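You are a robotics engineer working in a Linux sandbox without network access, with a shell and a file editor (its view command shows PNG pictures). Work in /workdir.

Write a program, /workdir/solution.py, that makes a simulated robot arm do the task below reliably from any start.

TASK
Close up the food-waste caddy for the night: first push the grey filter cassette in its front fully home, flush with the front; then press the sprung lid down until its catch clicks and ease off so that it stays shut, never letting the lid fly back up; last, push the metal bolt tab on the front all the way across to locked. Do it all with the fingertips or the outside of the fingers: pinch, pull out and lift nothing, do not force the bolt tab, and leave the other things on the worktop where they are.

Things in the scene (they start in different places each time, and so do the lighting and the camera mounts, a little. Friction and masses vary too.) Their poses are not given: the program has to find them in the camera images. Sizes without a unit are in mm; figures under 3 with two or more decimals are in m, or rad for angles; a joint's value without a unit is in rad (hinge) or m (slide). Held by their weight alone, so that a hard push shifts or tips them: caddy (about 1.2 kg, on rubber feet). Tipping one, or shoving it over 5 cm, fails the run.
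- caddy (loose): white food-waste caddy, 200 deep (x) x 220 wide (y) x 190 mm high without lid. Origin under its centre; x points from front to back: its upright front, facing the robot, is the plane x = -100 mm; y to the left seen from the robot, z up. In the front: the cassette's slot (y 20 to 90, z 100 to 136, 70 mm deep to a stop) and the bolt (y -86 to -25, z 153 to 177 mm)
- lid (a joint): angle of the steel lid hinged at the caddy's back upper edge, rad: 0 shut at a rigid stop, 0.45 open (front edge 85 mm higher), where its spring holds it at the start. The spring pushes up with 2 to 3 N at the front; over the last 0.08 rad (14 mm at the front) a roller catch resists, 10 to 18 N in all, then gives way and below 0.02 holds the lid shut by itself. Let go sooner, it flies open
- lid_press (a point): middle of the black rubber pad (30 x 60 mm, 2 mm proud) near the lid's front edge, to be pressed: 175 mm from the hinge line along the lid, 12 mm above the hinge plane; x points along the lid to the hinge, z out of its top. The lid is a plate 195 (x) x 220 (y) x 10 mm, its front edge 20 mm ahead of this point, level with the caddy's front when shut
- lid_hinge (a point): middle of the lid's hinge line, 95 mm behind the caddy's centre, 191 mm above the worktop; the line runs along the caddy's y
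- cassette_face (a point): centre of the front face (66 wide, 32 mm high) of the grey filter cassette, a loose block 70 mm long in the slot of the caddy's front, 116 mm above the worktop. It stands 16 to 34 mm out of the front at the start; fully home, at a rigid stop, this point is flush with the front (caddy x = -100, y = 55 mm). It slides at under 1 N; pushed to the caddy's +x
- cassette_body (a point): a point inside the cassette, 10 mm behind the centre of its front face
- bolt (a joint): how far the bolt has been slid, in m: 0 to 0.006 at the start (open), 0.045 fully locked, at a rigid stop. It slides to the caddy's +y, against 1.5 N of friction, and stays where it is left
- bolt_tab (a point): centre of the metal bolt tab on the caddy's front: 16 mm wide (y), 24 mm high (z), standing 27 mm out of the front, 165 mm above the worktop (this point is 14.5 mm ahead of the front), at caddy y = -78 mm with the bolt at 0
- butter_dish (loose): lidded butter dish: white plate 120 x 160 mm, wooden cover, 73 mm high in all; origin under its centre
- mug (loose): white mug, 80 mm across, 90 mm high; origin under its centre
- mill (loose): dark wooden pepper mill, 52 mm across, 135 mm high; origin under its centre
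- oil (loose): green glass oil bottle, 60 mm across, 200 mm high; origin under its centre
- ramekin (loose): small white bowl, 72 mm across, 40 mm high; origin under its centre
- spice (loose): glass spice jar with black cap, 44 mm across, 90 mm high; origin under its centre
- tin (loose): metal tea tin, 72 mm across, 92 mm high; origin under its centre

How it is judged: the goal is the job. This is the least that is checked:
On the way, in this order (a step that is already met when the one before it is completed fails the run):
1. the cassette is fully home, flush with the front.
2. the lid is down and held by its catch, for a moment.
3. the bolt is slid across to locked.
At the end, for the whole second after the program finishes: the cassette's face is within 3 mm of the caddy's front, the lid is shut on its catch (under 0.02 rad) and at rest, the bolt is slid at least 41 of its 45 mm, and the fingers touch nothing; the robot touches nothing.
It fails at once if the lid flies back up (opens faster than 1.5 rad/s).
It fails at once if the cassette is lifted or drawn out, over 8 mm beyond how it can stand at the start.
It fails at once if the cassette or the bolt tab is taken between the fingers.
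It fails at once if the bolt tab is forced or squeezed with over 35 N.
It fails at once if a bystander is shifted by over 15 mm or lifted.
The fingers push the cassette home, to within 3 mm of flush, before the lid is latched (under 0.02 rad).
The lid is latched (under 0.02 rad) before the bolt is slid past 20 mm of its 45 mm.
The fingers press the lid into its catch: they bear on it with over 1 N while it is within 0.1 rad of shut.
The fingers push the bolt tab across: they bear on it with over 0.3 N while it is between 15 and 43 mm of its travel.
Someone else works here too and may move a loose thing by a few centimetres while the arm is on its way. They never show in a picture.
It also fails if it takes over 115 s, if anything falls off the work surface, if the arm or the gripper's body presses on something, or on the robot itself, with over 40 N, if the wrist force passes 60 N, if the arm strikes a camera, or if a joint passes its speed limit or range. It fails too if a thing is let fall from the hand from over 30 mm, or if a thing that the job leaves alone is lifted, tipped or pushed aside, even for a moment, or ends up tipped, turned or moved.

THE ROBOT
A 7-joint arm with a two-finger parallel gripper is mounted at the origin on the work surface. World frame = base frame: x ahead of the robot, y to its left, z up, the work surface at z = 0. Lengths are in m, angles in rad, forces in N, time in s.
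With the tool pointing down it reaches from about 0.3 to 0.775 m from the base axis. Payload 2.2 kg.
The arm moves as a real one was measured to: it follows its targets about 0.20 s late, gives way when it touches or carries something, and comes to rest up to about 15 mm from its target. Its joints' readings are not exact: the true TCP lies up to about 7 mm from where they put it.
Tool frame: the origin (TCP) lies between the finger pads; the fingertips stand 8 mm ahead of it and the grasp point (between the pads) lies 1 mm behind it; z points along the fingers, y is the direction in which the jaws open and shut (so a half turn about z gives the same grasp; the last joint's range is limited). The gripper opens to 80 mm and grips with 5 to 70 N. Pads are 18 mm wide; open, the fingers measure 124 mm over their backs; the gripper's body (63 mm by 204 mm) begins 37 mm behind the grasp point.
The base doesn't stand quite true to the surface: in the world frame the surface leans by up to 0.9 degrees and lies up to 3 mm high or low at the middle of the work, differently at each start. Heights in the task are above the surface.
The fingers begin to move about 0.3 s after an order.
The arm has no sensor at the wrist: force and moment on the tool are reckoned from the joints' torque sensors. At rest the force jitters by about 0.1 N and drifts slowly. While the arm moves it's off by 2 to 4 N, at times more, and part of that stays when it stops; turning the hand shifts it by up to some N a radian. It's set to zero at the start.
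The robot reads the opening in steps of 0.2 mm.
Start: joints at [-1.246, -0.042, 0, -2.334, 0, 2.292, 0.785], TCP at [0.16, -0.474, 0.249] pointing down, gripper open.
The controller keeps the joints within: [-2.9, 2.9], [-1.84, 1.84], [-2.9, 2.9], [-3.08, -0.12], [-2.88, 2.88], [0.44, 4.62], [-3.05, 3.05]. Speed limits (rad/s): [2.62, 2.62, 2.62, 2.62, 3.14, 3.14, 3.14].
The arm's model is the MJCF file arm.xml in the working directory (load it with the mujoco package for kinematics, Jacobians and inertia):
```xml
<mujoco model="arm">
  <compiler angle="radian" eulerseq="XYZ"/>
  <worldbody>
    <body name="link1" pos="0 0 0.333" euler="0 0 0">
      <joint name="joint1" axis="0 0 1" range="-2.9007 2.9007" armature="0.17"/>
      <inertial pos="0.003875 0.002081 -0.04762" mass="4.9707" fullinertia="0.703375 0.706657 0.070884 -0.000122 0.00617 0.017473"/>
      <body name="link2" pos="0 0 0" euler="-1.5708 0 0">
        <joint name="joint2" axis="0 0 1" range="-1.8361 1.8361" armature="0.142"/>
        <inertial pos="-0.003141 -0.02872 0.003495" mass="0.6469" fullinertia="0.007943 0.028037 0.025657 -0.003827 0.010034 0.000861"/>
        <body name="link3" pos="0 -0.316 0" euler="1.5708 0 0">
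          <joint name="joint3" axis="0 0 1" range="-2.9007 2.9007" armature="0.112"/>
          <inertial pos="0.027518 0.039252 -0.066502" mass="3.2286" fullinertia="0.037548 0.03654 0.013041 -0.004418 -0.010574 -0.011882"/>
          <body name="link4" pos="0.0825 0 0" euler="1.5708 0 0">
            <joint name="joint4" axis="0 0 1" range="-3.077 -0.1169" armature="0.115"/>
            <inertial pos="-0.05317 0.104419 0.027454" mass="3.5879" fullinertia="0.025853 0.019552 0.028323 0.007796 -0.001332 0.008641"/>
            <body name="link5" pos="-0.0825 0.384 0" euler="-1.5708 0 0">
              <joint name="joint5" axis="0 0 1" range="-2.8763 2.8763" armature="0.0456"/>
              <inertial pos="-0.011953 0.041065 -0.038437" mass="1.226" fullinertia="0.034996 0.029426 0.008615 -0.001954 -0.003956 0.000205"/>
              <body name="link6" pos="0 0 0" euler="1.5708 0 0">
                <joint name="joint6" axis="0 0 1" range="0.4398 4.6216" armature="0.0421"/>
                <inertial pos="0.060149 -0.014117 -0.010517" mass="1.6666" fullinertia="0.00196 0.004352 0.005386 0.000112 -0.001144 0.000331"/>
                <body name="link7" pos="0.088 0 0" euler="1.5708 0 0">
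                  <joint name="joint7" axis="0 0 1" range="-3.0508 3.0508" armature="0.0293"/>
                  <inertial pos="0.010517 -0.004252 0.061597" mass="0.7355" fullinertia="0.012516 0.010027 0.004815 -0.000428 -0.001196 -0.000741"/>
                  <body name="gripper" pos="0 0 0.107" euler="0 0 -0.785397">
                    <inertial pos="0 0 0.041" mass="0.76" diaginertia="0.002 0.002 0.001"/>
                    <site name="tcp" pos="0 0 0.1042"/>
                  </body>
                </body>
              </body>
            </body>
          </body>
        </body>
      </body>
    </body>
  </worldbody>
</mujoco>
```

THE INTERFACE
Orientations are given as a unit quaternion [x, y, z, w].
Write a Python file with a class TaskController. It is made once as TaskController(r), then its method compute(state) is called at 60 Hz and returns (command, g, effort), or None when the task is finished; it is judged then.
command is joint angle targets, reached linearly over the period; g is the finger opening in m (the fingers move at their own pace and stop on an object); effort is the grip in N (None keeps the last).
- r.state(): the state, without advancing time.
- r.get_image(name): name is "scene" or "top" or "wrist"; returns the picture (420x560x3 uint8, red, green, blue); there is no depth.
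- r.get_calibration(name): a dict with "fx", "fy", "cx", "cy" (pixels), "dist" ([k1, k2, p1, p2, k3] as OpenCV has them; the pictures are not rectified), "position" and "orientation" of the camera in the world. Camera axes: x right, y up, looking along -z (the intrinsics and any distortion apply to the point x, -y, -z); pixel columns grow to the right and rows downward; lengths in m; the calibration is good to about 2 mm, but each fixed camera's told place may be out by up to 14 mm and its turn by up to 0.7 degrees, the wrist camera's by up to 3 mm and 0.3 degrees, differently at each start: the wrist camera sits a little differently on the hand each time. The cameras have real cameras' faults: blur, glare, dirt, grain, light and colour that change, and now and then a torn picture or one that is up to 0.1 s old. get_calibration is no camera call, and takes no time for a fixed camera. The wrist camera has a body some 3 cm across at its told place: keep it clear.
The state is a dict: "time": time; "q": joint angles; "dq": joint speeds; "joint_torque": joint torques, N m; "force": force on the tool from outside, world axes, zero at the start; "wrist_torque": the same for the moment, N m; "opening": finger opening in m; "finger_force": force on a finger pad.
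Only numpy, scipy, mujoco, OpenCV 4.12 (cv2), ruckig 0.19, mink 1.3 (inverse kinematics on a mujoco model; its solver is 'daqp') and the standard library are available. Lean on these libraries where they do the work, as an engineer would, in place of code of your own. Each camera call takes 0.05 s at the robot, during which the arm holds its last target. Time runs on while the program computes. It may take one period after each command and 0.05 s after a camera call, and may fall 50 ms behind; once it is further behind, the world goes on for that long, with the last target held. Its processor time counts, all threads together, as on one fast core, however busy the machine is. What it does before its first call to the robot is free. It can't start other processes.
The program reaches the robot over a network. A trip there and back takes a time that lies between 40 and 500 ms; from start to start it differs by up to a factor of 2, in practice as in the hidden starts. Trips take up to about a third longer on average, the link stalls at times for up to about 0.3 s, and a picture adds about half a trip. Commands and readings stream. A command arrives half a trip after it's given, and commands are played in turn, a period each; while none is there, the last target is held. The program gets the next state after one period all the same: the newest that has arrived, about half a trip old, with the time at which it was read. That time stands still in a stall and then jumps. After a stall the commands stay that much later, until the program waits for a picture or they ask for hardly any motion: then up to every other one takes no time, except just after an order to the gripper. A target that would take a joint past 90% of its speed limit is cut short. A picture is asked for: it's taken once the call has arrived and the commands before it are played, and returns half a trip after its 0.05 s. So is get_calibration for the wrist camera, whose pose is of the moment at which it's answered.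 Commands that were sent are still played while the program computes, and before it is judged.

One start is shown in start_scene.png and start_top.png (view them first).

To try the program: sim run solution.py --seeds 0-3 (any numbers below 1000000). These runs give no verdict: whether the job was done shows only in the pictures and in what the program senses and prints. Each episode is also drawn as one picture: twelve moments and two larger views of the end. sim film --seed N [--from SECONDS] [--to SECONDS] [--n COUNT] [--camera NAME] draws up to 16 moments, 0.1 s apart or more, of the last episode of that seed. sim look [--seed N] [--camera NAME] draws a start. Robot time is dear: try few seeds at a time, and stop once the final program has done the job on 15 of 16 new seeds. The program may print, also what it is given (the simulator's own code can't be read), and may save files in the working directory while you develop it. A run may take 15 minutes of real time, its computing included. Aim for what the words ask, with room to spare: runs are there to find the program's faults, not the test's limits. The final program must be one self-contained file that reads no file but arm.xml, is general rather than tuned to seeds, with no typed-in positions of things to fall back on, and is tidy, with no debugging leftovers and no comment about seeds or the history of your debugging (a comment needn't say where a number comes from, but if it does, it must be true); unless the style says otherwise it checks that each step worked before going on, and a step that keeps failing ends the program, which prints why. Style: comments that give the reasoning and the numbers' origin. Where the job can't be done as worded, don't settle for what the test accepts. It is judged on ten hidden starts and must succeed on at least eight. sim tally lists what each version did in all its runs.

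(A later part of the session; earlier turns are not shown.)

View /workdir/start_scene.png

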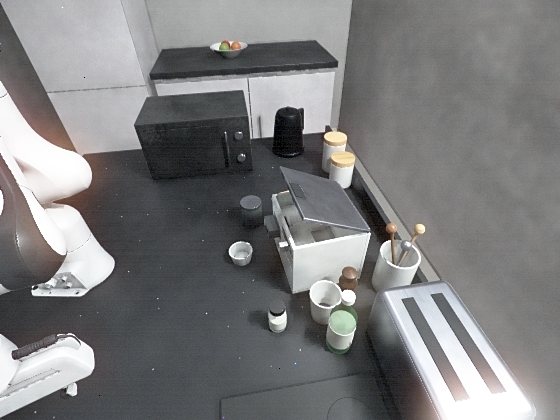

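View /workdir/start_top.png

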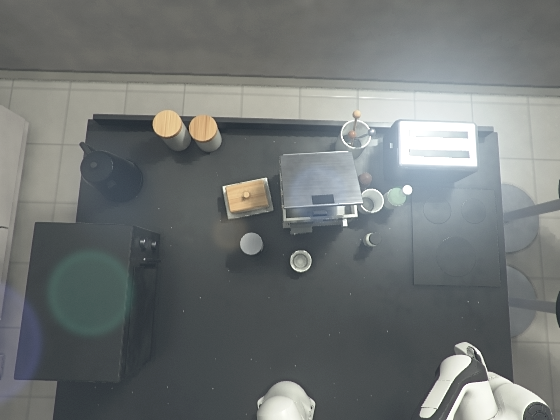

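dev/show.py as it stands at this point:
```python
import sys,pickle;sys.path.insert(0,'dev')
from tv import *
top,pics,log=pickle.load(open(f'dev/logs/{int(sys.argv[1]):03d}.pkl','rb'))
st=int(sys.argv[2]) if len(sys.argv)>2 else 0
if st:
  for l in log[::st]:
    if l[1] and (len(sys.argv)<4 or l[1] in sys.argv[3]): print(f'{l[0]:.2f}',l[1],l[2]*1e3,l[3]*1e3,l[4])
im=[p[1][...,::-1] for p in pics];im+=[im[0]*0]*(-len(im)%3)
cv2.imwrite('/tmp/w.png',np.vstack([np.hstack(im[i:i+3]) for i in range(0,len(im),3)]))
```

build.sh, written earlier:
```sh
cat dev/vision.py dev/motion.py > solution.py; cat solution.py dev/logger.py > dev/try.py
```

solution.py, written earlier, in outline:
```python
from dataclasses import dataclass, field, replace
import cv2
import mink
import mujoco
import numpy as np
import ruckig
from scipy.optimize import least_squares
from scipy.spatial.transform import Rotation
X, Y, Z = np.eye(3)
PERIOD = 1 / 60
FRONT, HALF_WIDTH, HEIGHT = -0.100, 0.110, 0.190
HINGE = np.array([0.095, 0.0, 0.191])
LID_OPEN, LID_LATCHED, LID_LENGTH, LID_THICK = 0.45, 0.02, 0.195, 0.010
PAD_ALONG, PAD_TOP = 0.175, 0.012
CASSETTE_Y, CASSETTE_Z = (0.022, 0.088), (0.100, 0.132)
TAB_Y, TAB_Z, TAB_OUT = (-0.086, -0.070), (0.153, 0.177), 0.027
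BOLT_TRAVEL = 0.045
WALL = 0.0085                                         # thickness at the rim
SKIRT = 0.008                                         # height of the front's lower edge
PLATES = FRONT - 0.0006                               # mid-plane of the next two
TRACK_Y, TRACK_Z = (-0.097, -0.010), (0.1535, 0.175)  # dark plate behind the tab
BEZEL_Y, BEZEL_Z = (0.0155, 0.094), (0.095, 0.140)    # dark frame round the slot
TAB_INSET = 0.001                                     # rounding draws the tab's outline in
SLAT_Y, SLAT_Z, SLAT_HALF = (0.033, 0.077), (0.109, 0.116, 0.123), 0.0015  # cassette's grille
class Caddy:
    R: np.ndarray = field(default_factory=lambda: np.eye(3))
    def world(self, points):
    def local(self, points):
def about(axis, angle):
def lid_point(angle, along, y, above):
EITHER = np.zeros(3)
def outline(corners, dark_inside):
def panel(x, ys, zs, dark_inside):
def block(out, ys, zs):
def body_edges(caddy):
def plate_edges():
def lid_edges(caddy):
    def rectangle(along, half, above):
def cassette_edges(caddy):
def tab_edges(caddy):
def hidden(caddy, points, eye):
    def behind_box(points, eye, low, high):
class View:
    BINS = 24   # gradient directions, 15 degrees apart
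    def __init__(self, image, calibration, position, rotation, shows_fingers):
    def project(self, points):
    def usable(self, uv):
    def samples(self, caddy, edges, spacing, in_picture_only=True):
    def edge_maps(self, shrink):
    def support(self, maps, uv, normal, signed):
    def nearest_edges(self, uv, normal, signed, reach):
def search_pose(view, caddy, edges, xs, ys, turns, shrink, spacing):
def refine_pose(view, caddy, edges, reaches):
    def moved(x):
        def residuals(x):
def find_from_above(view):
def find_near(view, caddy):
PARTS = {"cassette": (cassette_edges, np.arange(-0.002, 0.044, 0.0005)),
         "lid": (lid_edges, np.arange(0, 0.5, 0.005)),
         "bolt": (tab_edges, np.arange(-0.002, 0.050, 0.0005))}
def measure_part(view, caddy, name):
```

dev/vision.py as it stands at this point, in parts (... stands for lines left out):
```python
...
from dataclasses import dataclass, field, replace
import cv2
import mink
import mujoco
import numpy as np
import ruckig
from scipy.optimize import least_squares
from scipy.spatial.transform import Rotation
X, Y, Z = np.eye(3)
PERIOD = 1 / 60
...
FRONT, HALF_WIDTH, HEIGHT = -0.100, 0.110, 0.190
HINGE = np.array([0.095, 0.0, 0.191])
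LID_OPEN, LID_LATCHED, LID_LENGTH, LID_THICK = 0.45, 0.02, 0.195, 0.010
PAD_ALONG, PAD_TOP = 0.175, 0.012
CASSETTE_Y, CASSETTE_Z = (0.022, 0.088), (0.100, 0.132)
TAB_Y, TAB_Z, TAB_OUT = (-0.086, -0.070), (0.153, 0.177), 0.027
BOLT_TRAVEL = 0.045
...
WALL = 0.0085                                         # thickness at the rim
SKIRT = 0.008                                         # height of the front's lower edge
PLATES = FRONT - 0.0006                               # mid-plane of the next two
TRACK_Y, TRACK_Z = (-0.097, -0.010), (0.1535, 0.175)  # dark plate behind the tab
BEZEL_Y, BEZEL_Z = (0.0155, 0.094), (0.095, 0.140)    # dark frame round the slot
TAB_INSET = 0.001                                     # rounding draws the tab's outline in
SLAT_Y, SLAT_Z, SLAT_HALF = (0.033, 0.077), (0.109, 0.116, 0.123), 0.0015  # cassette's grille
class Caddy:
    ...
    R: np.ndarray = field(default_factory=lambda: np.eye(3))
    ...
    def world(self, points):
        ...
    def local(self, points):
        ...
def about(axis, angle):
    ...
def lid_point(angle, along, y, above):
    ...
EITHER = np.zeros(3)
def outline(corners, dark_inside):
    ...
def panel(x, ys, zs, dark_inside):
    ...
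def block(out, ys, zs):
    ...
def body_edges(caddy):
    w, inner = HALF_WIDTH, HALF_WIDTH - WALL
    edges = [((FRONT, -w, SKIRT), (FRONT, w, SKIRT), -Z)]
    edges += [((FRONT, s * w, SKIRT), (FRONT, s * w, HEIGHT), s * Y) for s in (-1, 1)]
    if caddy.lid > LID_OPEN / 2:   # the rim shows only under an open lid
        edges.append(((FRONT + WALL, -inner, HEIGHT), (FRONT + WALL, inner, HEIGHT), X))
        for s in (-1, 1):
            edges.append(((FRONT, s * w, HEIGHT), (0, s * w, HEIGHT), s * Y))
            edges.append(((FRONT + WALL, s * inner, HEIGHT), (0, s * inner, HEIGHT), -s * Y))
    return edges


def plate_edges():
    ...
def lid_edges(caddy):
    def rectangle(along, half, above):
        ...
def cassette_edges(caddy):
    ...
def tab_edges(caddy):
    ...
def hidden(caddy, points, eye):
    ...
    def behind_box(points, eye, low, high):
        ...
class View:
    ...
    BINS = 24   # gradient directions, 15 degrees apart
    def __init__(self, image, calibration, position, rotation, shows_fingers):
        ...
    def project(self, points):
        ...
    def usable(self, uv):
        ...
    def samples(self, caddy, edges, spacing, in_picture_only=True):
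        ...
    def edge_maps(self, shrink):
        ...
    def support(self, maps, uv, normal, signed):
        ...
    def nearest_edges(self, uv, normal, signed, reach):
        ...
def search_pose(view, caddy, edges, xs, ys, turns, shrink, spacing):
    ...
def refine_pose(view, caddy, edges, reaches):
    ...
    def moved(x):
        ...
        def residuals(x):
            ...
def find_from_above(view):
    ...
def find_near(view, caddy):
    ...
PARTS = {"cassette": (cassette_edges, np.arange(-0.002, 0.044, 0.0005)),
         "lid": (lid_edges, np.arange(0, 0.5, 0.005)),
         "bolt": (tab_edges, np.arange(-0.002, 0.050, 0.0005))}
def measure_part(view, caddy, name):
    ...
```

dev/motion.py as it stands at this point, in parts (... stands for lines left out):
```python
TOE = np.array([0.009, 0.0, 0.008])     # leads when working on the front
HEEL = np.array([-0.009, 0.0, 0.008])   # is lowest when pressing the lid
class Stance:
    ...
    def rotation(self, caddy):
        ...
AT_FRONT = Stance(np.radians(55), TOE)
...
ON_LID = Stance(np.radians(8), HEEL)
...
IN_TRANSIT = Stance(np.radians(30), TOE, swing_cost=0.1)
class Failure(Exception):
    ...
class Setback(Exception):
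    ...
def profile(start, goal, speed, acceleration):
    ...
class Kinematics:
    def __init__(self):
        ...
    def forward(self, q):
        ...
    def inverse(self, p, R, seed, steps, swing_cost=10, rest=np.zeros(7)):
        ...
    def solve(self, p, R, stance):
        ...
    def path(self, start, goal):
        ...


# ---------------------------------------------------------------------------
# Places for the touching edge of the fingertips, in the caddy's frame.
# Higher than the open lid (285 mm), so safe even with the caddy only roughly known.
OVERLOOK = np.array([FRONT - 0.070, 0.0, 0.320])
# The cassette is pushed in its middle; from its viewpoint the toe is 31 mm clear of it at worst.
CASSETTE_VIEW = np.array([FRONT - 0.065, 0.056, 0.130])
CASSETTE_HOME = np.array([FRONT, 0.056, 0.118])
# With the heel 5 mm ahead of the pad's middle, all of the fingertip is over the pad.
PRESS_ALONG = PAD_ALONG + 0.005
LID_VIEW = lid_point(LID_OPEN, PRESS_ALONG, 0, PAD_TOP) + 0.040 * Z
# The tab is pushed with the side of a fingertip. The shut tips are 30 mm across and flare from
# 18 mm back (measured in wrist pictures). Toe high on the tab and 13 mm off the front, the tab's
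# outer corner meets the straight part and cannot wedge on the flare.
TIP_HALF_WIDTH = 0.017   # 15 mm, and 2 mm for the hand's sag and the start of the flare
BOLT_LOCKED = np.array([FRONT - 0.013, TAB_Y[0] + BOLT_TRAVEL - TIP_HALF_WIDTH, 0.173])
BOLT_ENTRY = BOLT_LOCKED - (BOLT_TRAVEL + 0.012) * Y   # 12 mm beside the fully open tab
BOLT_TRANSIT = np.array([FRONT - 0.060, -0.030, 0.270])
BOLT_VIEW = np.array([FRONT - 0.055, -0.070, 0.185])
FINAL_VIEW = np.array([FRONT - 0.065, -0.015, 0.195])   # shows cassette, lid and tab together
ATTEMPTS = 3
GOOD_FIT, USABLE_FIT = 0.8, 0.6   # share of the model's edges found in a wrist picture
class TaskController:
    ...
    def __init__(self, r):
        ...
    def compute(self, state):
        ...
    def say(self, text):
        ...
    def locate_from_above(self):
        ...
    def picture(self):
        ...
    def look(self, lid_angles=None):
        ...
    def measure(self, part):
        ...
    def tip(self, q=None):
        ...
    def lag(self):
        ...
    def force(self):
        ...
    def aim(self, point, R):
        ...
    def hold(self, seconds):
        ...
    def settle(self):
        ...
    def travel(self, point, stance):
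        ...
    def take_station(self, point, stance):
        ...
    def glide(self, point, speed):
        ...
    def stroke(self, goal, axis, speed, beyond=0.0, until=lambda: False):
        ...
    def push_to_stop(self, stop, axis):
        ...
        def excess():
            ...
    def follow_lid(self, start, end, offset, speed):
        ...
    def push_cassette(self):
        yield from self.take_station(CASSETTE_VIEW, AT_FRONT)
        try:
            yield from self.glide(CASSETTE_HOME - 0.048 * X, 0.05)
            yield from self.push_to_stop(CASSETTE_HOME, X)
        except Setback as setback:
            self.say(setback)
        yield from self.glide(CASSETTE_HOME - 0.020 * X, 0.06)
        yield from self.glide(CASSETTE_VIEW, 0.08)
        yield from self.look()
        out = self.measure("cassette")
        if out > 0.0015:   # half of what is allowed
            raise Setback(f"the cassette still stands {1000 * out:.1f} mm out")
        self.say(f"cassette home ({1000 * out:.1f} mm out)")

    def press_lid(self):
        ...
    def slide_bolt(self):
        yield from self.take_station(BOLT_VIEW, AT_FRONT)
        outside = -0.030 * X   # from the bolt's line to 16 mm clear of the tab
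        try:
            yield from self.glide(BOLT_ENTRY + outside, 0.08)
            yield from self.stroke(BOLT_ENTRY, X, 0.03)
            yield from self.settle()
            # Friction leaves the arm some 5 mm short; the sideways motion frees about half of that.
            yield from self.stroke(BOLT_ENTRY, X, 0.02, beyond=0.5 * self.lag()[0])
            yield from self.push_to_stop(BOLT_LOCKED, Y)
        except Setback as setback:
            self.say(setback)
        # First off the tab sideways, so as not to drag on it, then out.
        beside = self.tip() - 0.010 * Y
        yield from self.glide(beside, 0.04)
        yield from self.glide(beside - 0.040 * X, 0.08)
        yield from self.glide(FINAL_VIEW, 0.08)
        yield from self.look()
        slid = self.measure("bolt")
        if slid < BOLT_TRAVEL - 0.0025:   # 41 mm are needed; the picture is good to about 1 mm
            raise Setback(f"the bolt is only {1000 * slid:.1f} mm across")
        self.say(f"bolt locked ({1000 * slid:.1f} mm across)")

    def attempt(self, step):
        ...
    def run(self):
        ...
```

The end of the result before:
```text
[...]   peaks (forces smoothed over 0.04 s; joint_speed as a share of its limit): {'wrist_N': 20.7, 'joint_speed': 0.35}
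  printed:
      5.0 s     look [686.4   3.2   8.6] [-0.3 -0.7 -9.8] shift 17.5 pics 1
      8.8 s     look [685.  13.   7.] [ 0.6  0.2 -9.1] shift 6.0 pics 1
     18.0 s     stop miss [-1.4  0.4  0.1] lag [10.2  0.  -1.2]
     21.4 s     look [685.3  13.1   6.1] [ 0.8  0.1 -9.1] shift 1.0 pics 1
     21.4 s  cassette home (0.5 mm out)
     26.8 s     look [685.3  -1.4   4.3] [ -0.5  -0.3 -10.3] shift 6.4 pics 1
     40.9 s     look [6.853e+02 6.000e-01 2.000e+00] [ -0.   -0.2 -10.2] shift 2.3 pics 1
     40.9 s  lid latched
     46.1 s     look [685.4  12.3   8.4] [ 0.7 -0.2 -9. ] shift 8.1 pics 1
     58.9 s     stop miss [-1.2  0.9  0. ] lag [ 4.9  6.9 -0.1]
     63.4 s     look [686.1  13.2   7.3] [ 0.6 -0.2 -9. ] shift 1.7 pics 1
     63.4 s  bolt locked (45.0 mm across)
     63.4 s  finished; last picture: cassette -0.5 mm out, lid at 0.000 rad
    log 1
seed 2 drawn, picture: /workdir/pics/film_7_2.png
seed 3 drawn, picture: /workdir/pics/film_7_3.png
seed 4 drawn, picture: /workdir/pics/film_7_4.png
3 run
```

```bash
cd /workdir; cat > dev/show.py <<'E'
import sys,pickle;sys.path.insert(0,'dev');sys.path.insert(0,'.')
from solution import *
np.set_printoptions(precision=1,suppress=True,linewidth=170)
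top,pics,log=pickle.load(open(f'dev/logs/{int(sys.argv[1]):03d}.pkl','rb'))
if len(sys.argv)>2:
  for l in log[::int(sys.argv[2])]:
    if float(sys.argv[3])<l[0]<float(sys.argv[4]): print(f'{l[0]:.2f}',l[2]*1e3,l[3]*1e3,l[4])
im=[p[1][...,::-1] for p in pics];im+=[im[0]*0]*(-len(im)%4)
cv2.imwrite('/tmp/w.png',np.vstack([np.hstack(im[i:i+4]) for i in range(0,len(im),4)]))
E
python dev/show.py 1 15 47 61;echo; python dev/show.py 3 15 56 71
```

View /tmp/w.png

View /workdir/pics/film_7_3.png

```text
47.24 [-143.1 -114.8  173. ] [-158.2  -77.1  177.1] [ 1.5 -0.3 -0.8]
47.50 [-142.7 -117.6  172.9] [-154.4  -92.6  175.7] [0.9 2.  0.8]
47.74 [-137.5 -119.5  172.9] [-149.4 -111.4  173.1] [2.4 0.9 0.2]
47.98 [-130.  -119.5  172.9] [-147.5 -116.6  171.6] [2.7 3.  0.7]
48.25 [-122.5 -119.5  172.9] [-146.  -118.4  171.9] [ 1.   1.8 -0.2]
48.49 [-115.3 -119.1  172.9] [-140.7 -119.7  173.3] [ 2.7  0.9 -0.2]
48.74 [-113.  -118.7  172.9] [-133.7 -119.5  174.3] [ 0.7  1.6 -0.7]
49.00 [-113.  -118.6  172.9] [-126.1 -119.3  174.2] [ 1.2 -0.6 -0.2]
49.24 [-113.  -118.6  172.9] [-119.9 -119.1  174.2] [1.3 1.1 0.4]
49.95 [-112.4 -118.4  172.9] [-118.3 -119.1  173.6] [2.7 1.  1.7]
50.21 [-110.4 -118.1  172.9] [-118.3 -119.1  173.6] [2.8 1.  1.7]
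50.45 [-110.  -117.4  172.9] [-118.3 -119.1  173.6] [2.7 1.1 1.4]
50.70 [-109.5 -112.9  172.9] [-117.2 -119.   173.8] [2.1 0.8 0.2]
50.95 [-109.4 -107.9  172.9] [-115.7 -119.   173.9] [ 2.4  0.3 -1.6]
51.21 [-109.3 -102.9  172.9] [-115.2 -117.7  173.7] [ 3.   1.2 -1.7]
51.45 [-109.3  -97.9  172.9] [-114.7 -113.9  173.8] [ 1.8 -0.7  0.2]
51.69 [-109.3  -92.9  172.9] [-114.6 -107.6  173.7] [ 2.7 -1.4 -0.8]
51.96 [-109.3  -87.9  172.9] [-114.5 -101.4  173.7] [3.3 0.9 0.3]
52.21 [-109.3  -82.9  172.9] [-114.5  -96.9  173.6] [ 2.4 -1.5  0. ]
52.46 [-109.3  -77.9  172.9] [-114.5  -94.5  173.6] [ 2.8 -2.8 -0.3]
52.70 [-109.3  -72.9  172.9] [-114.5  -89.4  173.5] [ 3.  -4.4  1.4]
52.96 [-109.3  -67.9  172.9] [-114.4  -84.   173.4] [ 2.1 -2.5 -0.1]
53.19 [-109.3  -63.1  172.9] [-114.4  -79.4  173.3] [ 2.5 -2.3 -0.4]
53.46 [-109.3  -62.   172.9] [-114.3  -74.3  173.3] [ 4.2 -3.6  1.6]
53.70 [-109.3  -62.   172.9] [-114.3  -69.6  173.2] [ 1.9 -2.  -1. ]
53.95 [-109.3  -62.   172.9] [-114.3  -65.4  173.1] [ 2.6 -1.9 -0.1]
54.64 [-109.3  -61.4  172.9] [-114.2  -64.9  173.1] [ 1.3 -2.5 -0.6]
54.91 [-109.3  -60.5  172.9] [-114.2  -64.9  173.1] [ 1.2 -2.4 -0.6]
55.16 [-109.3  -59.7  172.9] [-114.2  -64.9  173.1] [ 1.3 -2.2 -0.6]
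55.41 [-109.3  -58.8  172.9] [-114.2  -64.6  173.1] [ 1.1 -2.5 -1. ]
55.65 [-109.3  -57.9  172.9] [-114.2  -63.8  173.1] [ 2.1 -2.9 -0.5]
55.90 [-109.3  -57.   172.9] [-114.2  -62.9  173.1] [ 2.4 -2.8  0.2]
56.15 [-109.3  -56.2  172.9] [-114.2  -62.   173.1] [ 3.  -2.3  0.3]
56.41 [-109.3  -55.3  172.9] [-114.2  -61.1  173.1] [ 2.8 -3.3 -0.9]
56.66 [-109.3  -54.4  172.9] [-114.2  -60.3  173.1] [ 3.5 -3.5 -0.8]
56.91 [-109.3  -53.5  172.9] [-114.2  -59.4  173.1] [ 3.2 -3.7 -1. ]
57.15 [-109.3  -52.7  172.9] [-114.2  -58.6  173. ] [ 2.9 -2.6  0.1]
57.41 [-109.3  -51.8  172.9] [-114.2  -57.7  173. ] [ 3.  -3.3 -0.9]
57.66 [-109.3  -50.9  172.9] [-114.2  -57.2  173. ] [ 2.9 -3.1 -0.8]
57.91 [-109.3  -50.3  172.9] [-114.2  -57.2  173. ] [ 3.1 -3.3 -0.3]
58.16 [-109.3  -50.3  172.9] [-114.2  -57.2  173. ] [ 2.5 -3.8 -0.2]
58.39 [-109.3  -50.3  172.9] [-114.2  -57.1  173. ] [ 2.3 -4.7 -0.1]
59.11 [-110.4  -53.8  173. ] [-114.2  -57.1  173. ] [ 2.4 -4.4  0.2]
59.36 [-113.1  -63.2  173. ] [-114.2  -57.1  173. ] [ 2.4 -4.4  0.3]
59.60 [-114.2  -67.1  173. ] [-114.2  -57.2  173. ] [ 2.1 -3.8  0.1]
59.86 [-116.3  -67.1  173. ] [-114.1  -57.9  173.1] [ 2.  -1.5 -0.3]
60.12 [-130.7  -67.1  173. ] [-113.6  -63.4  173.1] [ 2.1  1.1 -0.8]
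60.36 [-148.4  -67.1  173. ] [-113.3  -66.5  173.2] [1.5 1.9 0.6]
60.61 [-154.2  -67.1  173. ] [-116.3  -67.1  170.6] [3.7 1.3 1.6]
60.86 [-154.5  -66.   173.5] [-129.7  -69.8  165.4] [ 3.9  0.3 -0.3]

56.18 [-148.2  -96.4  178.3] [-157.   -76.3  181.2] [-3.1 -1.7 -2.2]
56.44 [-143.9 -111.6  174. ] [-156.9  -76.3  181.3] [-2.8 -1.9 -2.7]
56.69 [-143. -115.  173.] [-155.4  -80.7  181.8] [-1.   1.1 -1.7]
56.94 [-141.4 -119.4  172. ] [-152.3  -97.   179.6] [-1.3 -0.7 -2.2]
57.18 [-134.5 -120.8  171.6] [-148.9 -111.3  175.4] [-1.1  1.  -1.6]
57.43 [-127.  -120.8  171.6] [-146.7 -114.8  172.9] [-1.3  1.  -1.6]
57.68 [-119.5 -120.8  171.6] [-144.3 -117.8  172.9] [-1.3 -0.4 -1.5]
57.94 [-113.6 -120.6  171.6] [-137.8 -119.5  172.8] [-1.8 -0.1 -1.2]
58.17 [-113.  -120.2  171.6] [-131.8 -120.6  172.9] [-2.9  0.7 -2.1]
58.44 [-113.  -120.2  171.6] [-124.7 -121.1  173. ] [-2.1 -0.4 -2.5]
59.17 [-113.  -120.2  171.6] [-118.5 -120.1  172.5] [-3.5 -0.  -2.8]
59.42 [-111.2 -119.7  171.6] [-118.5 -120.1  172.5] [-3.6 -0.1 -2.8]
59.69 [-110.2 -119.2  171.6] [-118.5 -120.1  172.5] [-3.5 -0.1 -2.5]
59.94 [-109.6 -116.8  171.6] [-118.4 -120.1  172.5] [-3.6 -0.2 -2.4]
60.18 [-109.1 -111.8  171.6] [-117.1 -119.5  172.7] [-2.2  0.2 -2.9]
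60.42 [-109.  -106.8  171.6] [-115.9 -118.7  172.7] [-3.2 -1.9 -3.6]
60.69 [-108.9 -101.8  171.6] [-114.7 -115.8  172.6] [-2.6 -1.4 -1.8]
60.94 [-108.9  -96.8  171.6] [-112.5 -110.3  172.5] [-1.9 -2.2 -1.4]
61.18 [-109.   -91.8  171.6] [-110.  -106.4  172.6] [-1.5 -2.5 -2.4]
61.44 [-109.3  -86.8  171.6] [-107.8 -101.8  172. ] [-1.5 -1.7 -2.5]
61.69 [-109.9  -81.8  171.6] [-107.2  -98.9  170.7] [-1.4 -2.7  1.6]
61.93 [-110.6  -76.8  171.7] [-106.8  -97.2  169.8] [-2.5 -2.3  1.7]
62.18 [-111.4  -71.8  172. ] [-106.1  -91.7  168.5] [-2.3 -3.5  0.4]
62.43 [-112.3  -66.8  172.4] [-106.1  -86.4  168.4] [-3.  -4.2  1.2]
62.68 [-113.2  -62.5  172.8] [-106.1  -81.2  168.4] [-2.2 -4.2 -0. ]
62.93 [-113.8  -62.   173.1] [-106.1  -75.9  168.3] [-0.5 -3.  -1.1]
63.19 [-113.8  -62.   173.1] [-106.1  -70.5  168.3] [-0.4 -4.4  0.4]
63.93 [-113.9  -62.   173.1] [-106.6  -65.6  168.2] [-0.5 -2.8 -2.1]
64.18 [-114.7  -61.2  173.6] [-106.6  -65.6  168.2] [-0.4 -2.8 -2.1]
64.43 [-115.5  -60.4  174.1] [-106.6  -65.6  168.2] [-0.4 -2.9 -2.1]
64.69 [-116.2  -59.5  174.5] [-106.8  -65.6  168.1] [-0.1 -2.6 -1.8]
64.93 [-116.9  -58.6  175. ] [-107.9  -65.1  167.9] [-0.4 -2.8 -1.1]
65.18 [-117.3  -57.7  175.6] [-109.   -64.4  167.9] [-0.6 -4.2 -1.4]
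65.44 [-117.5  -56.9  176.1] [-109.9  -63.4  168. ] [-0.3 -3.9 -4. ]
65.68 [-117.5  -56.   176.6] [-110.6  -62.5  168.2] [ 1.5 -3.3 -2. ]
65.94 [-117.5  -55.1  177. ] [-111.1  -61.7  168.3] [ 2.6 -3.2 -2.8]
66.18 [-117.5  -54.2  177.4] [-111.4  -60.8  168.5] [ 0.4 -3.7 -3.3]
66.44 [-117.5  -53.4  177.8] [-111.7  -59.8  168.7] [ 0.5 -2.5 -2.8]
66.68 [-117.5  -52.5  178.1] [-111.9  -58.9  168.9] [-1.6 -2.6 -2.8]
66.94 [-117.5  -51.6  178.4] [-112.   -58.   169.1] [-0.8 -3.2 -3.6]
67.18 [-117.5  -50.7  178.7] [-112.2  -57.4  169.3] [ 0.4 -3.9 -3.6]
67.44 [-117.5  -49.9  178.9] [-112.2  -57.3  169.4] [ 0.1 -4.7 -3.9]
67.68 [-117.5  -49.6  179. ] [-112.2  -57.3  169.4] [-0.2 -4.8 -4. ]
67.93 [-117.5  -49.6  179. ] [-112.3  -57.3  169.4] [-0.2 -5.1 -4.5]
68.69 [-117.4  -50.1  178.8] [-112.3  -57.2  169.4] [ 0.2 -5.  -4. ]
68.93 [-115.4  -56.6  175.2] [-112.3  -57.2  169.4] [ 0.3 -5.  -3.9]
69.18 [-113.   -64.8  170.7] [-112.3  -57.2  169.4] [ 0.3 -5.1 -4. ]
69.43 [-112.3  -67.2  169.4] [-112.3  -57.4  169.4] [ 0.1 -3.8 -3.2]
69.69 [-115.5  -67.2  169.4] [-112.5  -58.   169.4] [-0.  -1.3 -2.2]
69.94 [-131.3  -67.2  169.4] [-113.5  -61.3  169.4] [-0.8 -0.1 -1.2]
70.17 [-148.   -67.2  169.4] [-114.2  -63.8  169.4] [ 0.2  0.2 -3.1]
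70.44 [-152.3  -67.2  169.4] [-114.9  -65.1  169.2] [-0.5  0.4 -1.2]
70.69 [-152.7  -65.4  170.3] [-126.8  -67.5  166.9] [ 1.1 -1.1 -2.9]
70.93 [-155.8  -52.7  176.5] [-142.2  -68.4  163.3] [ 0.6  0.4 -0.8]
```

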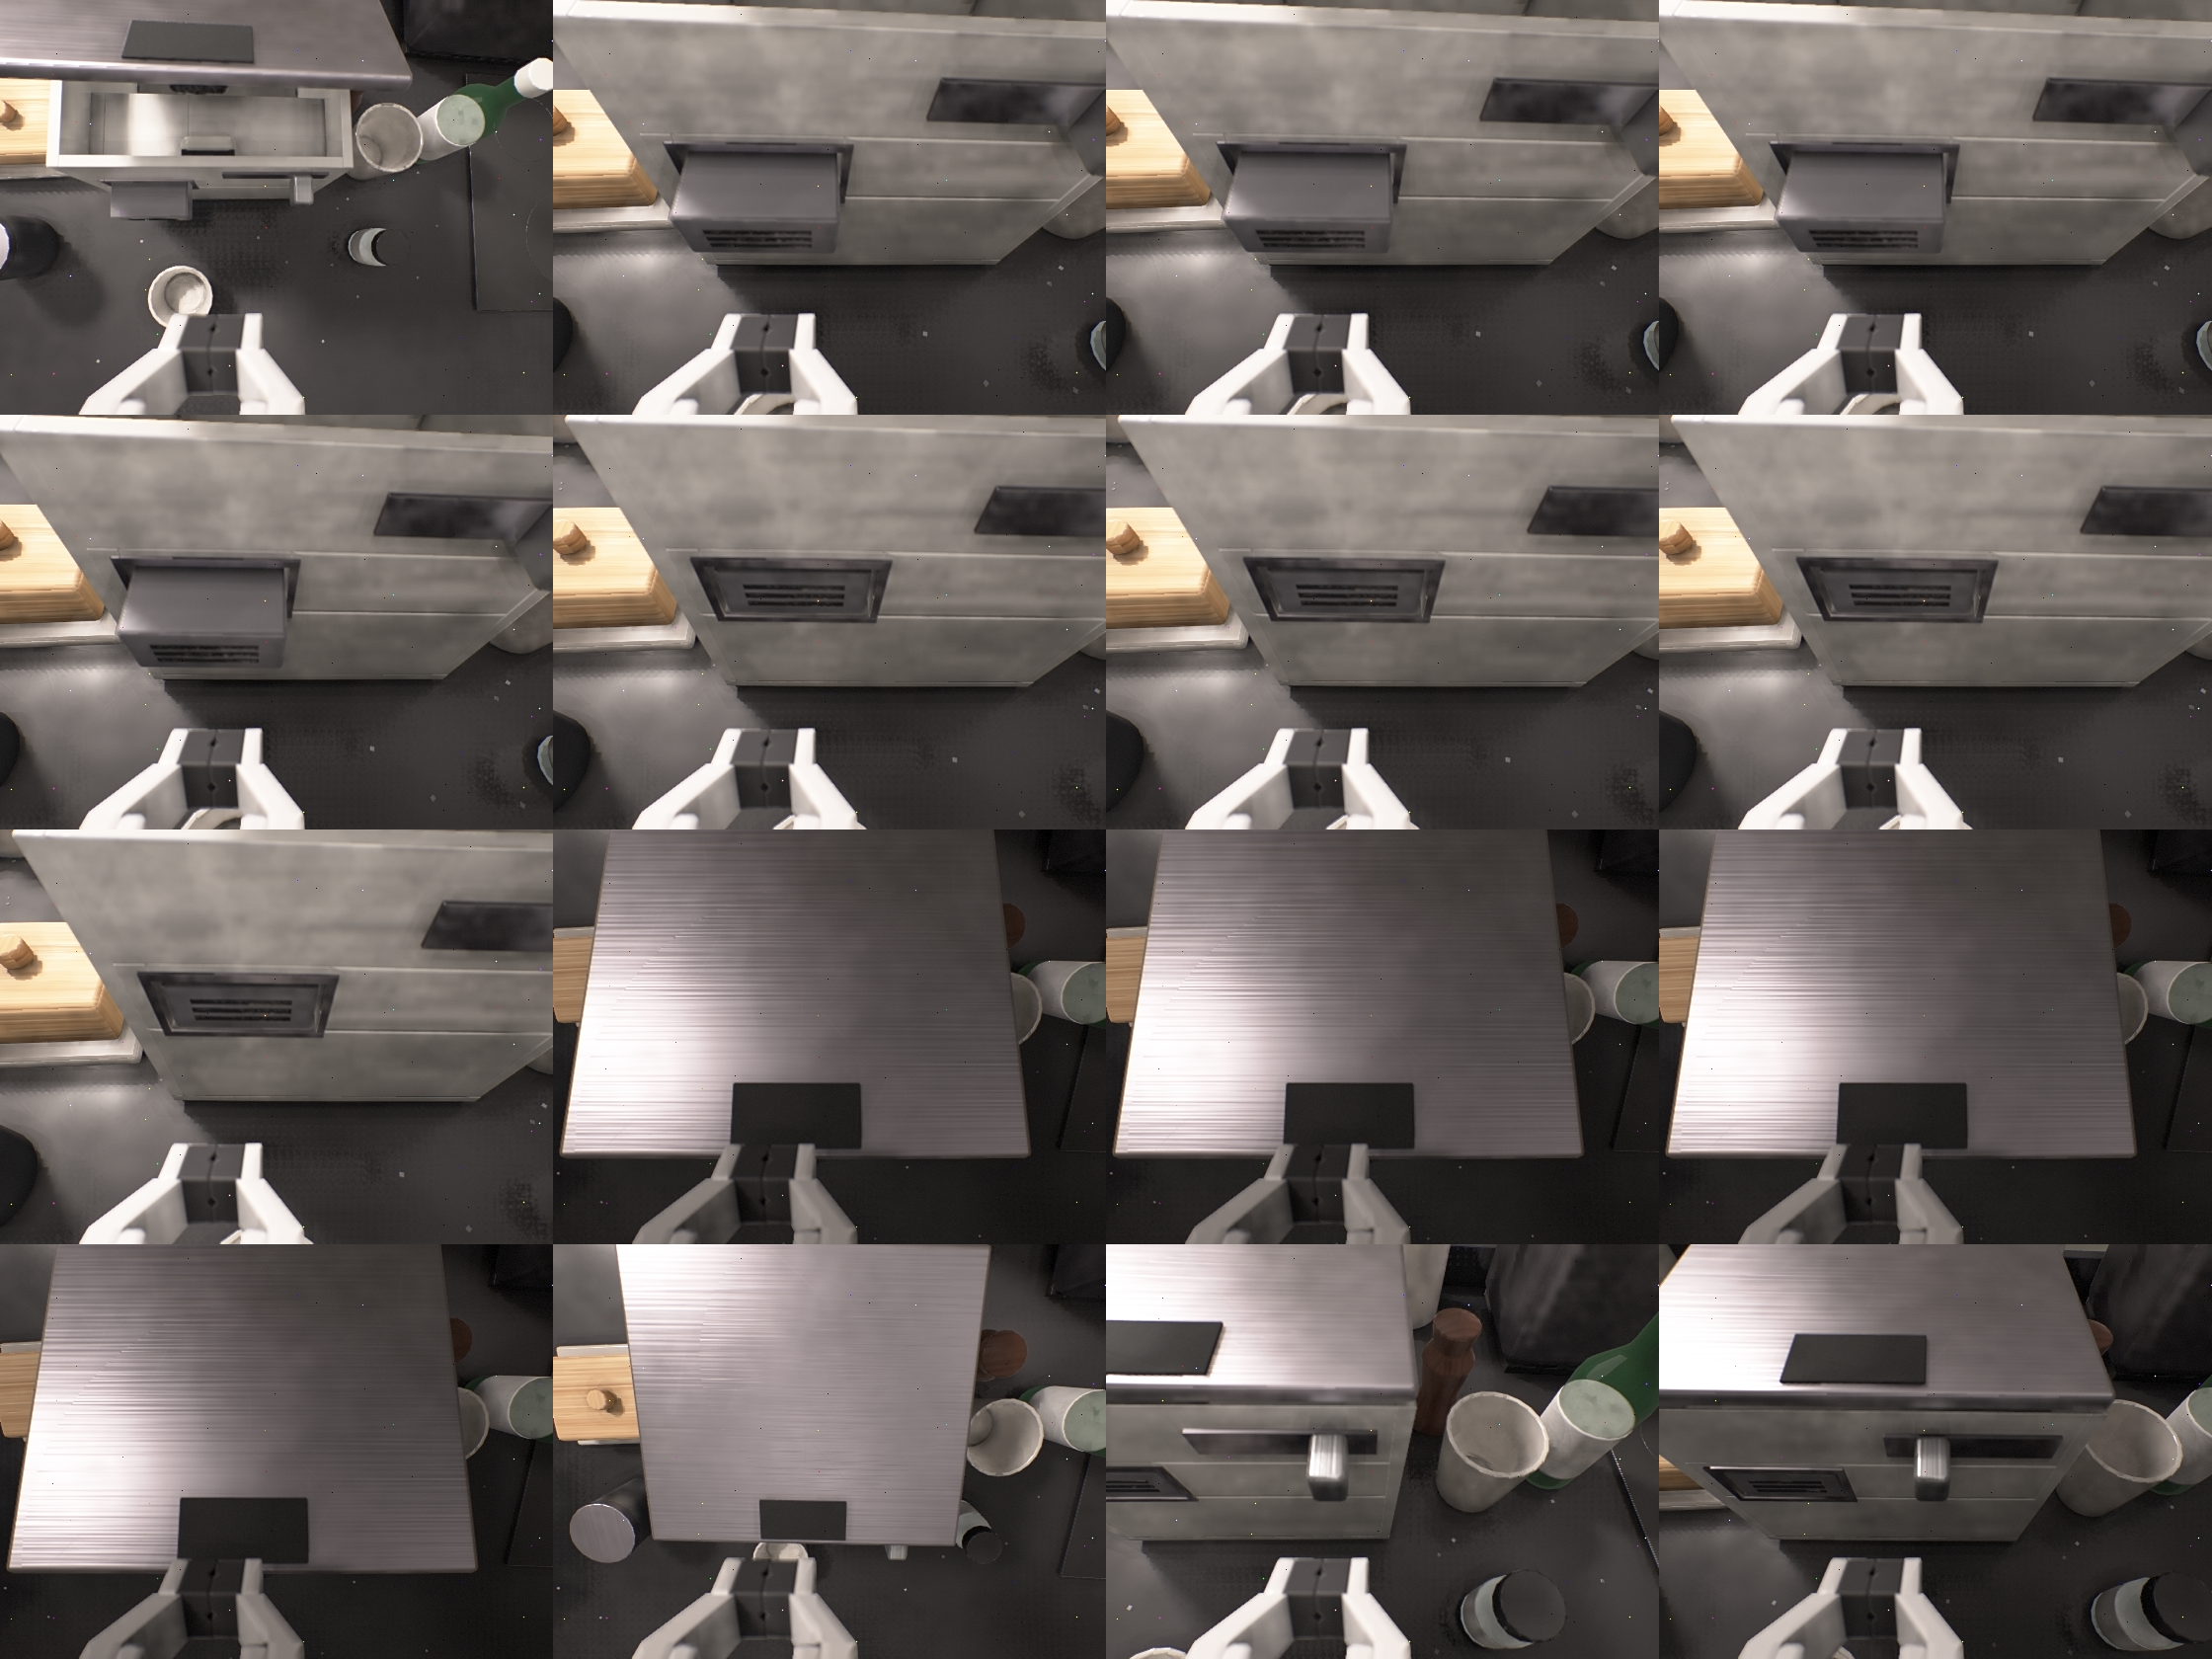

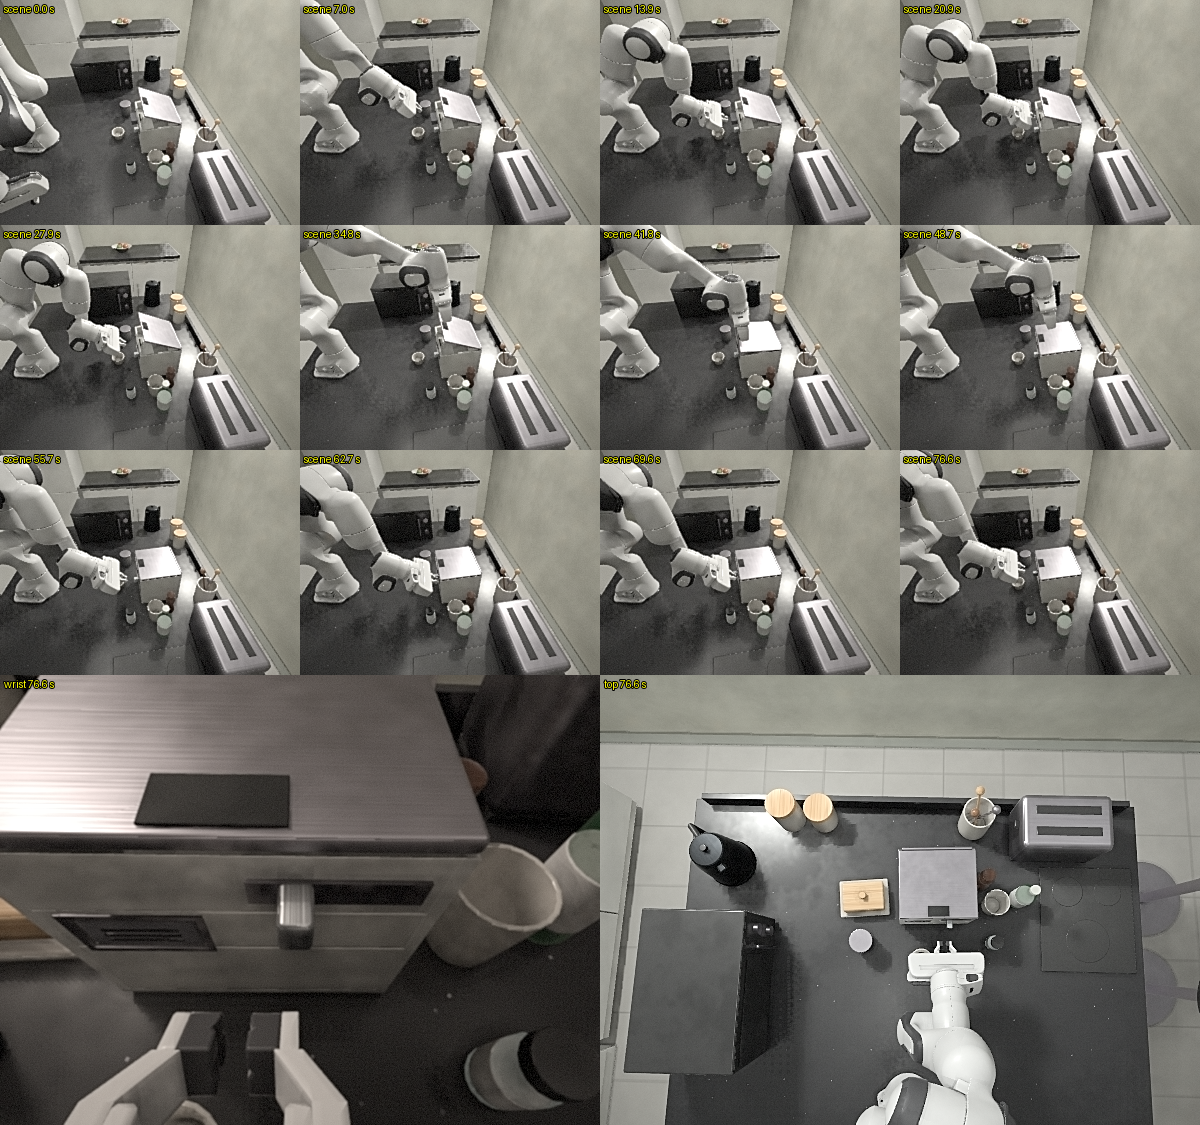

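```bash
cd /workdir; python - <<'E'
v=open('dev/vision.py').read()
v=v.replace("(FRONT, s * w, HEIGHT), s * Y) for s in (-1, 1)]","(FRONT, s * w, HEIGHT), EITHER) for s in (-1, 1)]")
open('dev/vision.py','w').write(v)
s=open('dev/motion.py').read()
s=s.replace("CASSETTE_VIEW = np.array([FRONT - 0.065, 0.056, 0.130])","CASSETTE_VIEW = np.array([FRONT - 0.065, 0.056, 0.145])")
s=s.replace("[FRONT, 0.056, 0.118]","[FRONT, 0.056, 0.120]")
s=s.replace("""        yield from self.glide(CASSETTE_HOME - 0.020 * X, 0.06)
""","""        yield from self.glide(self.tip() - 0.015 * X, 0.05)   # straight off, so as not to lift it
""")
s=s.replace("""            yield from self.stroke(BOLT_ENTRY, X, 0.03)
            yield from self.settle()
            # Friction leaves the arm some 5 mm short; the sideways motion frees about half of that.
            yield from self.stroke(BOLT_ENTRY, X, 0.02, beyond=0.5 * self.lag()[0])
""","""            # Friction leaves the arm some 5 mm short; the sideways motion then frees most of that.
            yield from self.stroke(BOLT_ENTRY, X, 0.03, beyond=0.001)
            yield from self.settle()
""")
open('dev/motion.py','w').write(s)
E
sh dev/build.sh
cat > dev/stress.py <<'E'
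import sys,pickle,glob;sys.path.insert(0,'.')
from solution import *
from multiprocessing import Pool
np.set_printoptions(precision=1,suppress=True,linewidth=200)
cv2.setNumThreads(1)
def job(f):
    rng=np.random.default_rng(0);top,pics,log=pickle.load(open(f,'rb'))[:3];out=[f];last=None
    c=top[1];out.append(f"top {find_from_above(View(top[0],c,np.array(c['position']),Rotation.from_quat(c['orientation']).as_matrix(),False))[1]:.2f}")
    for t,im,cal,p,R,cd in pics:
        if last is not None and np.linalg.norm(p-last)<.0003: continue
        last=p;v=View(im,cal,p,R,True);c0=Caddy(**cd)
        hyp=[find_near(v,replace(c0,lid=a)) for a in(0,LID_OPEN)];ref,sh=max(hyp,key=lambda h:h[1]) if c0.local(p)[0]>-.08 else hyp[int(c0.lid>.2)];errs=[]
        for k in range(4):
            a=rng.uniform(0,6.3);g=replace(ref,p=ref.p+[.045*np.cos(a),.045*np.sin(a),rng.normal()*.003],R=about(Z,rng.uniform(-.17,.17))@ref.R)
            c,s=find_near(v,g);e=np.linalg.norm(c.world([-.1,0,.16])-ref.world([-.1,0,.16]))*1e3;errs.append(f'{e:.1f}/{s:.2f}'+('!!' if e>4 else ''))
        out.append(f"{t:5.1f} cam {ref.local(p)*1e3} shut/open {hyp[0][1]:.2f} {hyp[1][1]:.2f} | {' '.join(errs)} | "+' '.join(f'{n} {np.array(measure_part(v,ref,n))*[1e3,100]}' for n in('cassette','bolt')))
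    return '\n'.join(out)
if __name__=='__main__':
    for o in Pool(4).imap(job,[f'dev/logs/{int(a):03d}.pkl' for a in sys.argv[1:]]): print(o)
E
OMP_NUM_THREADS=1 python dev/stress.py 0 1 2 3
```

```text
dev/logs/000.pkl
top 0.57
  5.2 cam [-162.2   -3.5  426.4] shut/open 0.72 0.94 | 0.0/0.94 0.0/0.94 0.1/0.95 0.0/0.94 | cassette [27.5 46.7] bolt [ 3.5 42.9]
  9.3 cam [-197.5   31.6  248.1] shut/open 0.81 0.92 | 0.1/0.93 0.1/0.93 0.0/0.92 0.0/0.92 | cassette [28.5 62.2] bolt [ 3.5 17.8]
 22.9 cam [-129.4   34.8  232.8] shut/open 0.89 0.84 | 22.0/0.49!! 0.0/0.84 5.5/0.81!! 5.5/0.81!! | cassette [ 2.  39.1] bolt [48.   0.8]
 26.3 cam [-191.1   34.9  241.6] shut/open 0.95 0.93 | 0.1/0.94 0.0/0.94 0.0/0.94 0.0/0.93 | cassette [ 0.5 57. ] bolt [30.   6.9]
 31.9 cam [ 11.8 -14.3 427.2] shut/open 0.29 0.98 | 0.0/0.98 0.0/0.98 0.1/0.98 0.0/0.98 | cassette [-2.  0.] bolt [-2.  0.]
 47.0 cam [ -4.1 -22.  306.5] shut/open 0.91 0.00 | 0.0/0.91 0.1/0.91 0.1/0.91 0.0/0.91 | cassette [-2.  0.] bolt [ 2.5 12.5]
 51.4 cam [ -4.5 -21.9 345.9] shut/open 1.00 0.65 | 0.1/1.00 0.0/1.00 0.1/1.00 0.0/1.00 | cassette [43.5  5.8] bolt [ 3.  39.3]
 56.4 cam [-193.7  -69.6  297.5] shut/open 0.99 0.65 | 0.0/0.99 0.0/0.99 0.0/0.98 0.0/0.99 | cassette [-0.5 57.8] bolt [ 3.5 56.6]
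 73.6 cam [-138.3  -78.3  282.1] shut/open 0.83 0.50 | 71.3/0.32!! 0.0/0.83 122.2/0.23!! 0.1/0.82 | cassette [-1.  44.7] bolt [46.5 36.8]
 78.8 cam [-191.   -36.7  303.9] shut/open 1.00 0.65 | 0.0/1.00 0.0/1.00 0.0/1.00 0.0/1.00 | cassette [ 0.  46.3] bolt [44.  57.5]
dev/logs/001.pkl
top 0.63
  5.0 cam [-166.4  -34.7  424.9] shut/open 0.75 0.92 | 0.0/0.92 0.0/0.92 2.1/0.89 0.0/0.92 | cassette [-1.  50.3] bolt [ 5. 33.]
  8.8 cam [-198.5   31.1  239.6] shut/open 0.93 0.93 | 0.0/0.93 0.1/0.93 0.0/0.93 0.1/0.93 | cassette [23.5 55.9] bolt [35.  21.4]
 21.4 cam [-191.7   41.   237.5] shut/open 0.93 0.95 | 0.0/0.95 0.0/0.95 0.0/0.95 0.0/0.95 | cassette [ 0.5 57. ] bolt [40.  16.2]
 26.8 cam [ 14.1 -13.3 422.5] shut/open 0.37 0.94 | 0.1/0.94 0.1/0.94 0.0/0.94 0.1/0.94 | cassette [-2.  0.] bolt [-2.  0.]
 40.9 cam [ 20.7 -20.7 420. ] shut/open 0.99 0.53 | 0.0/0.99 0.0/1.00 0.0/1.00 0.0/0.99 | cassette [37.  55.1] bolt [ 4.5 36.2]
 46.1 cam [-189.2  -94.9  292. ] shut/open 0.96 0.80 | 0.0/0.96 0.0/0.96 0.1/0.95 0.0/0.96 | cassette [-0.5 45.6] bolt [ 5.5 46.6]
 63.4 cam [-194.9  -32.5  304. ] shut/open 0.97 0.62 | 0.0/0.97 0.0/0.97 0.0/0.97 0.0/0.97 | cassette [-0.5 44.8] bolt [45.5 53. ]
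dev/logs/002.pkl
top 0.65
  4.9 cam [-140.6  -22.3  430.9] shut/open 0.41 0.96 | 0.1/0.96 0.0/0.95 0.0/0.96 0.0/0.96 | cassette [21.5 45.5] bolt [ 2. 51.]
  8.8 cam [-196.4   30.9  242.7] shut/open 0.86 0.90 | 0.1/0.90 0.0/0.90 0.1/0.90 0.1/0.90 | cassette [24.  52.3] bolt [40.5 12.7]
 22.0 cam [-192.9   38.2  237.4] shut/open 0.92 0.86 | 0.0/0.86 0.1/0.87 0.0/0.86 0.1/0.87 | cassette [ 1. 45.] bolt [48.  13.8]
 27.4 cam [ 13.8 -11.2 420.6] shut/open 0.38 0.89 | 0.0/0.89 0.1/0.88 0.0/0.89 0.0/0.89 | cassette [-2.  0.] bolt [-2.  0.]
 41.6 cam [ 21.2 -20.3 419.2] shut/open 1.00 0.32 | 0.0/1.00 0.0/1.00 0.1/1.00 0.0/1.00 | cassette [38.  58.1] bolt [ 1.  47.6]
 46.8 cam [-189.1  -95.5  295.2] shut/open 0.91 0.80 | 0.0/0.91 0.0/0.91 0.0/0.91 0.0/0.91 | cassette [-0.5 40.5] bolt [ 0.  50.7]
 63.1 cam [-194.5  -30.1  304.5] shut/open 0.90 0.62 | 0.2/0.91 0.1/0.89 0.0/0.90 0.0/0.89 | cassette [ 0.  36.3] bolt [44.5 50. ]
dev/logs/003.pkl
top 0.58
  4.9 cam [-154.2  -21.   433.8] shut/open 0.76 0.96 | 0.1/0.96 0.0/0.97 0.1/0.96 0.1/0.96 | cassette [-1.  43.7] bolt [ 4.5 42.4]
  9.0 cam [-197.5   31.1  244.1] shut/open 0.87 0.85 | 0.0/0.85 0.0/0.85 0.1/0.85 0.0/0.85 | cassette [33.  46.9] bolt [ 4.5 20.4]
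 24.5 cam [-193.7   39.8  236.5] shut/open 0.83 0.83 | 0.2/0.83 0.1/0.82 0.1/0.82 0.0/0.82 | cassette [ 1.  58.8] bolt [49.5 15.7]
 33.0 cam [ 12.2 -13.2 422.5] shut/open 0.24 0.74 | 0.1/0.74 0.1/0.74 0.1/0.74 0.1/0.74 | cassette [-2.  0.] bolt [-2.  0.]
 50.3 cam [ 20.9 -17.2 419.8] shut/open 1.00 0.36 | 0.1/1.00 0.0/1.00 0.0/1.00 0.0/1.00 | cassette [36.5 54.6] bolt [ 4.  53.7]
 55.5 cam [-186.5  -90.2  297.2] shut/open 0.87 0.66 | 0.0/0.87 0.0/0.87 0.0/0.87 0.0/0.88 | cassette [ 0.  46.3] bolt [ 5.  56.3]
 73.2 cam [-191.6  -33.2  304.5] shut/open 0.96 0.56 | 0.0/0.96 0.0/0.97 0.0/0.97 0.0/0.97 | cassette [-0.5 46.3] bolt [44.5 57.5]
```

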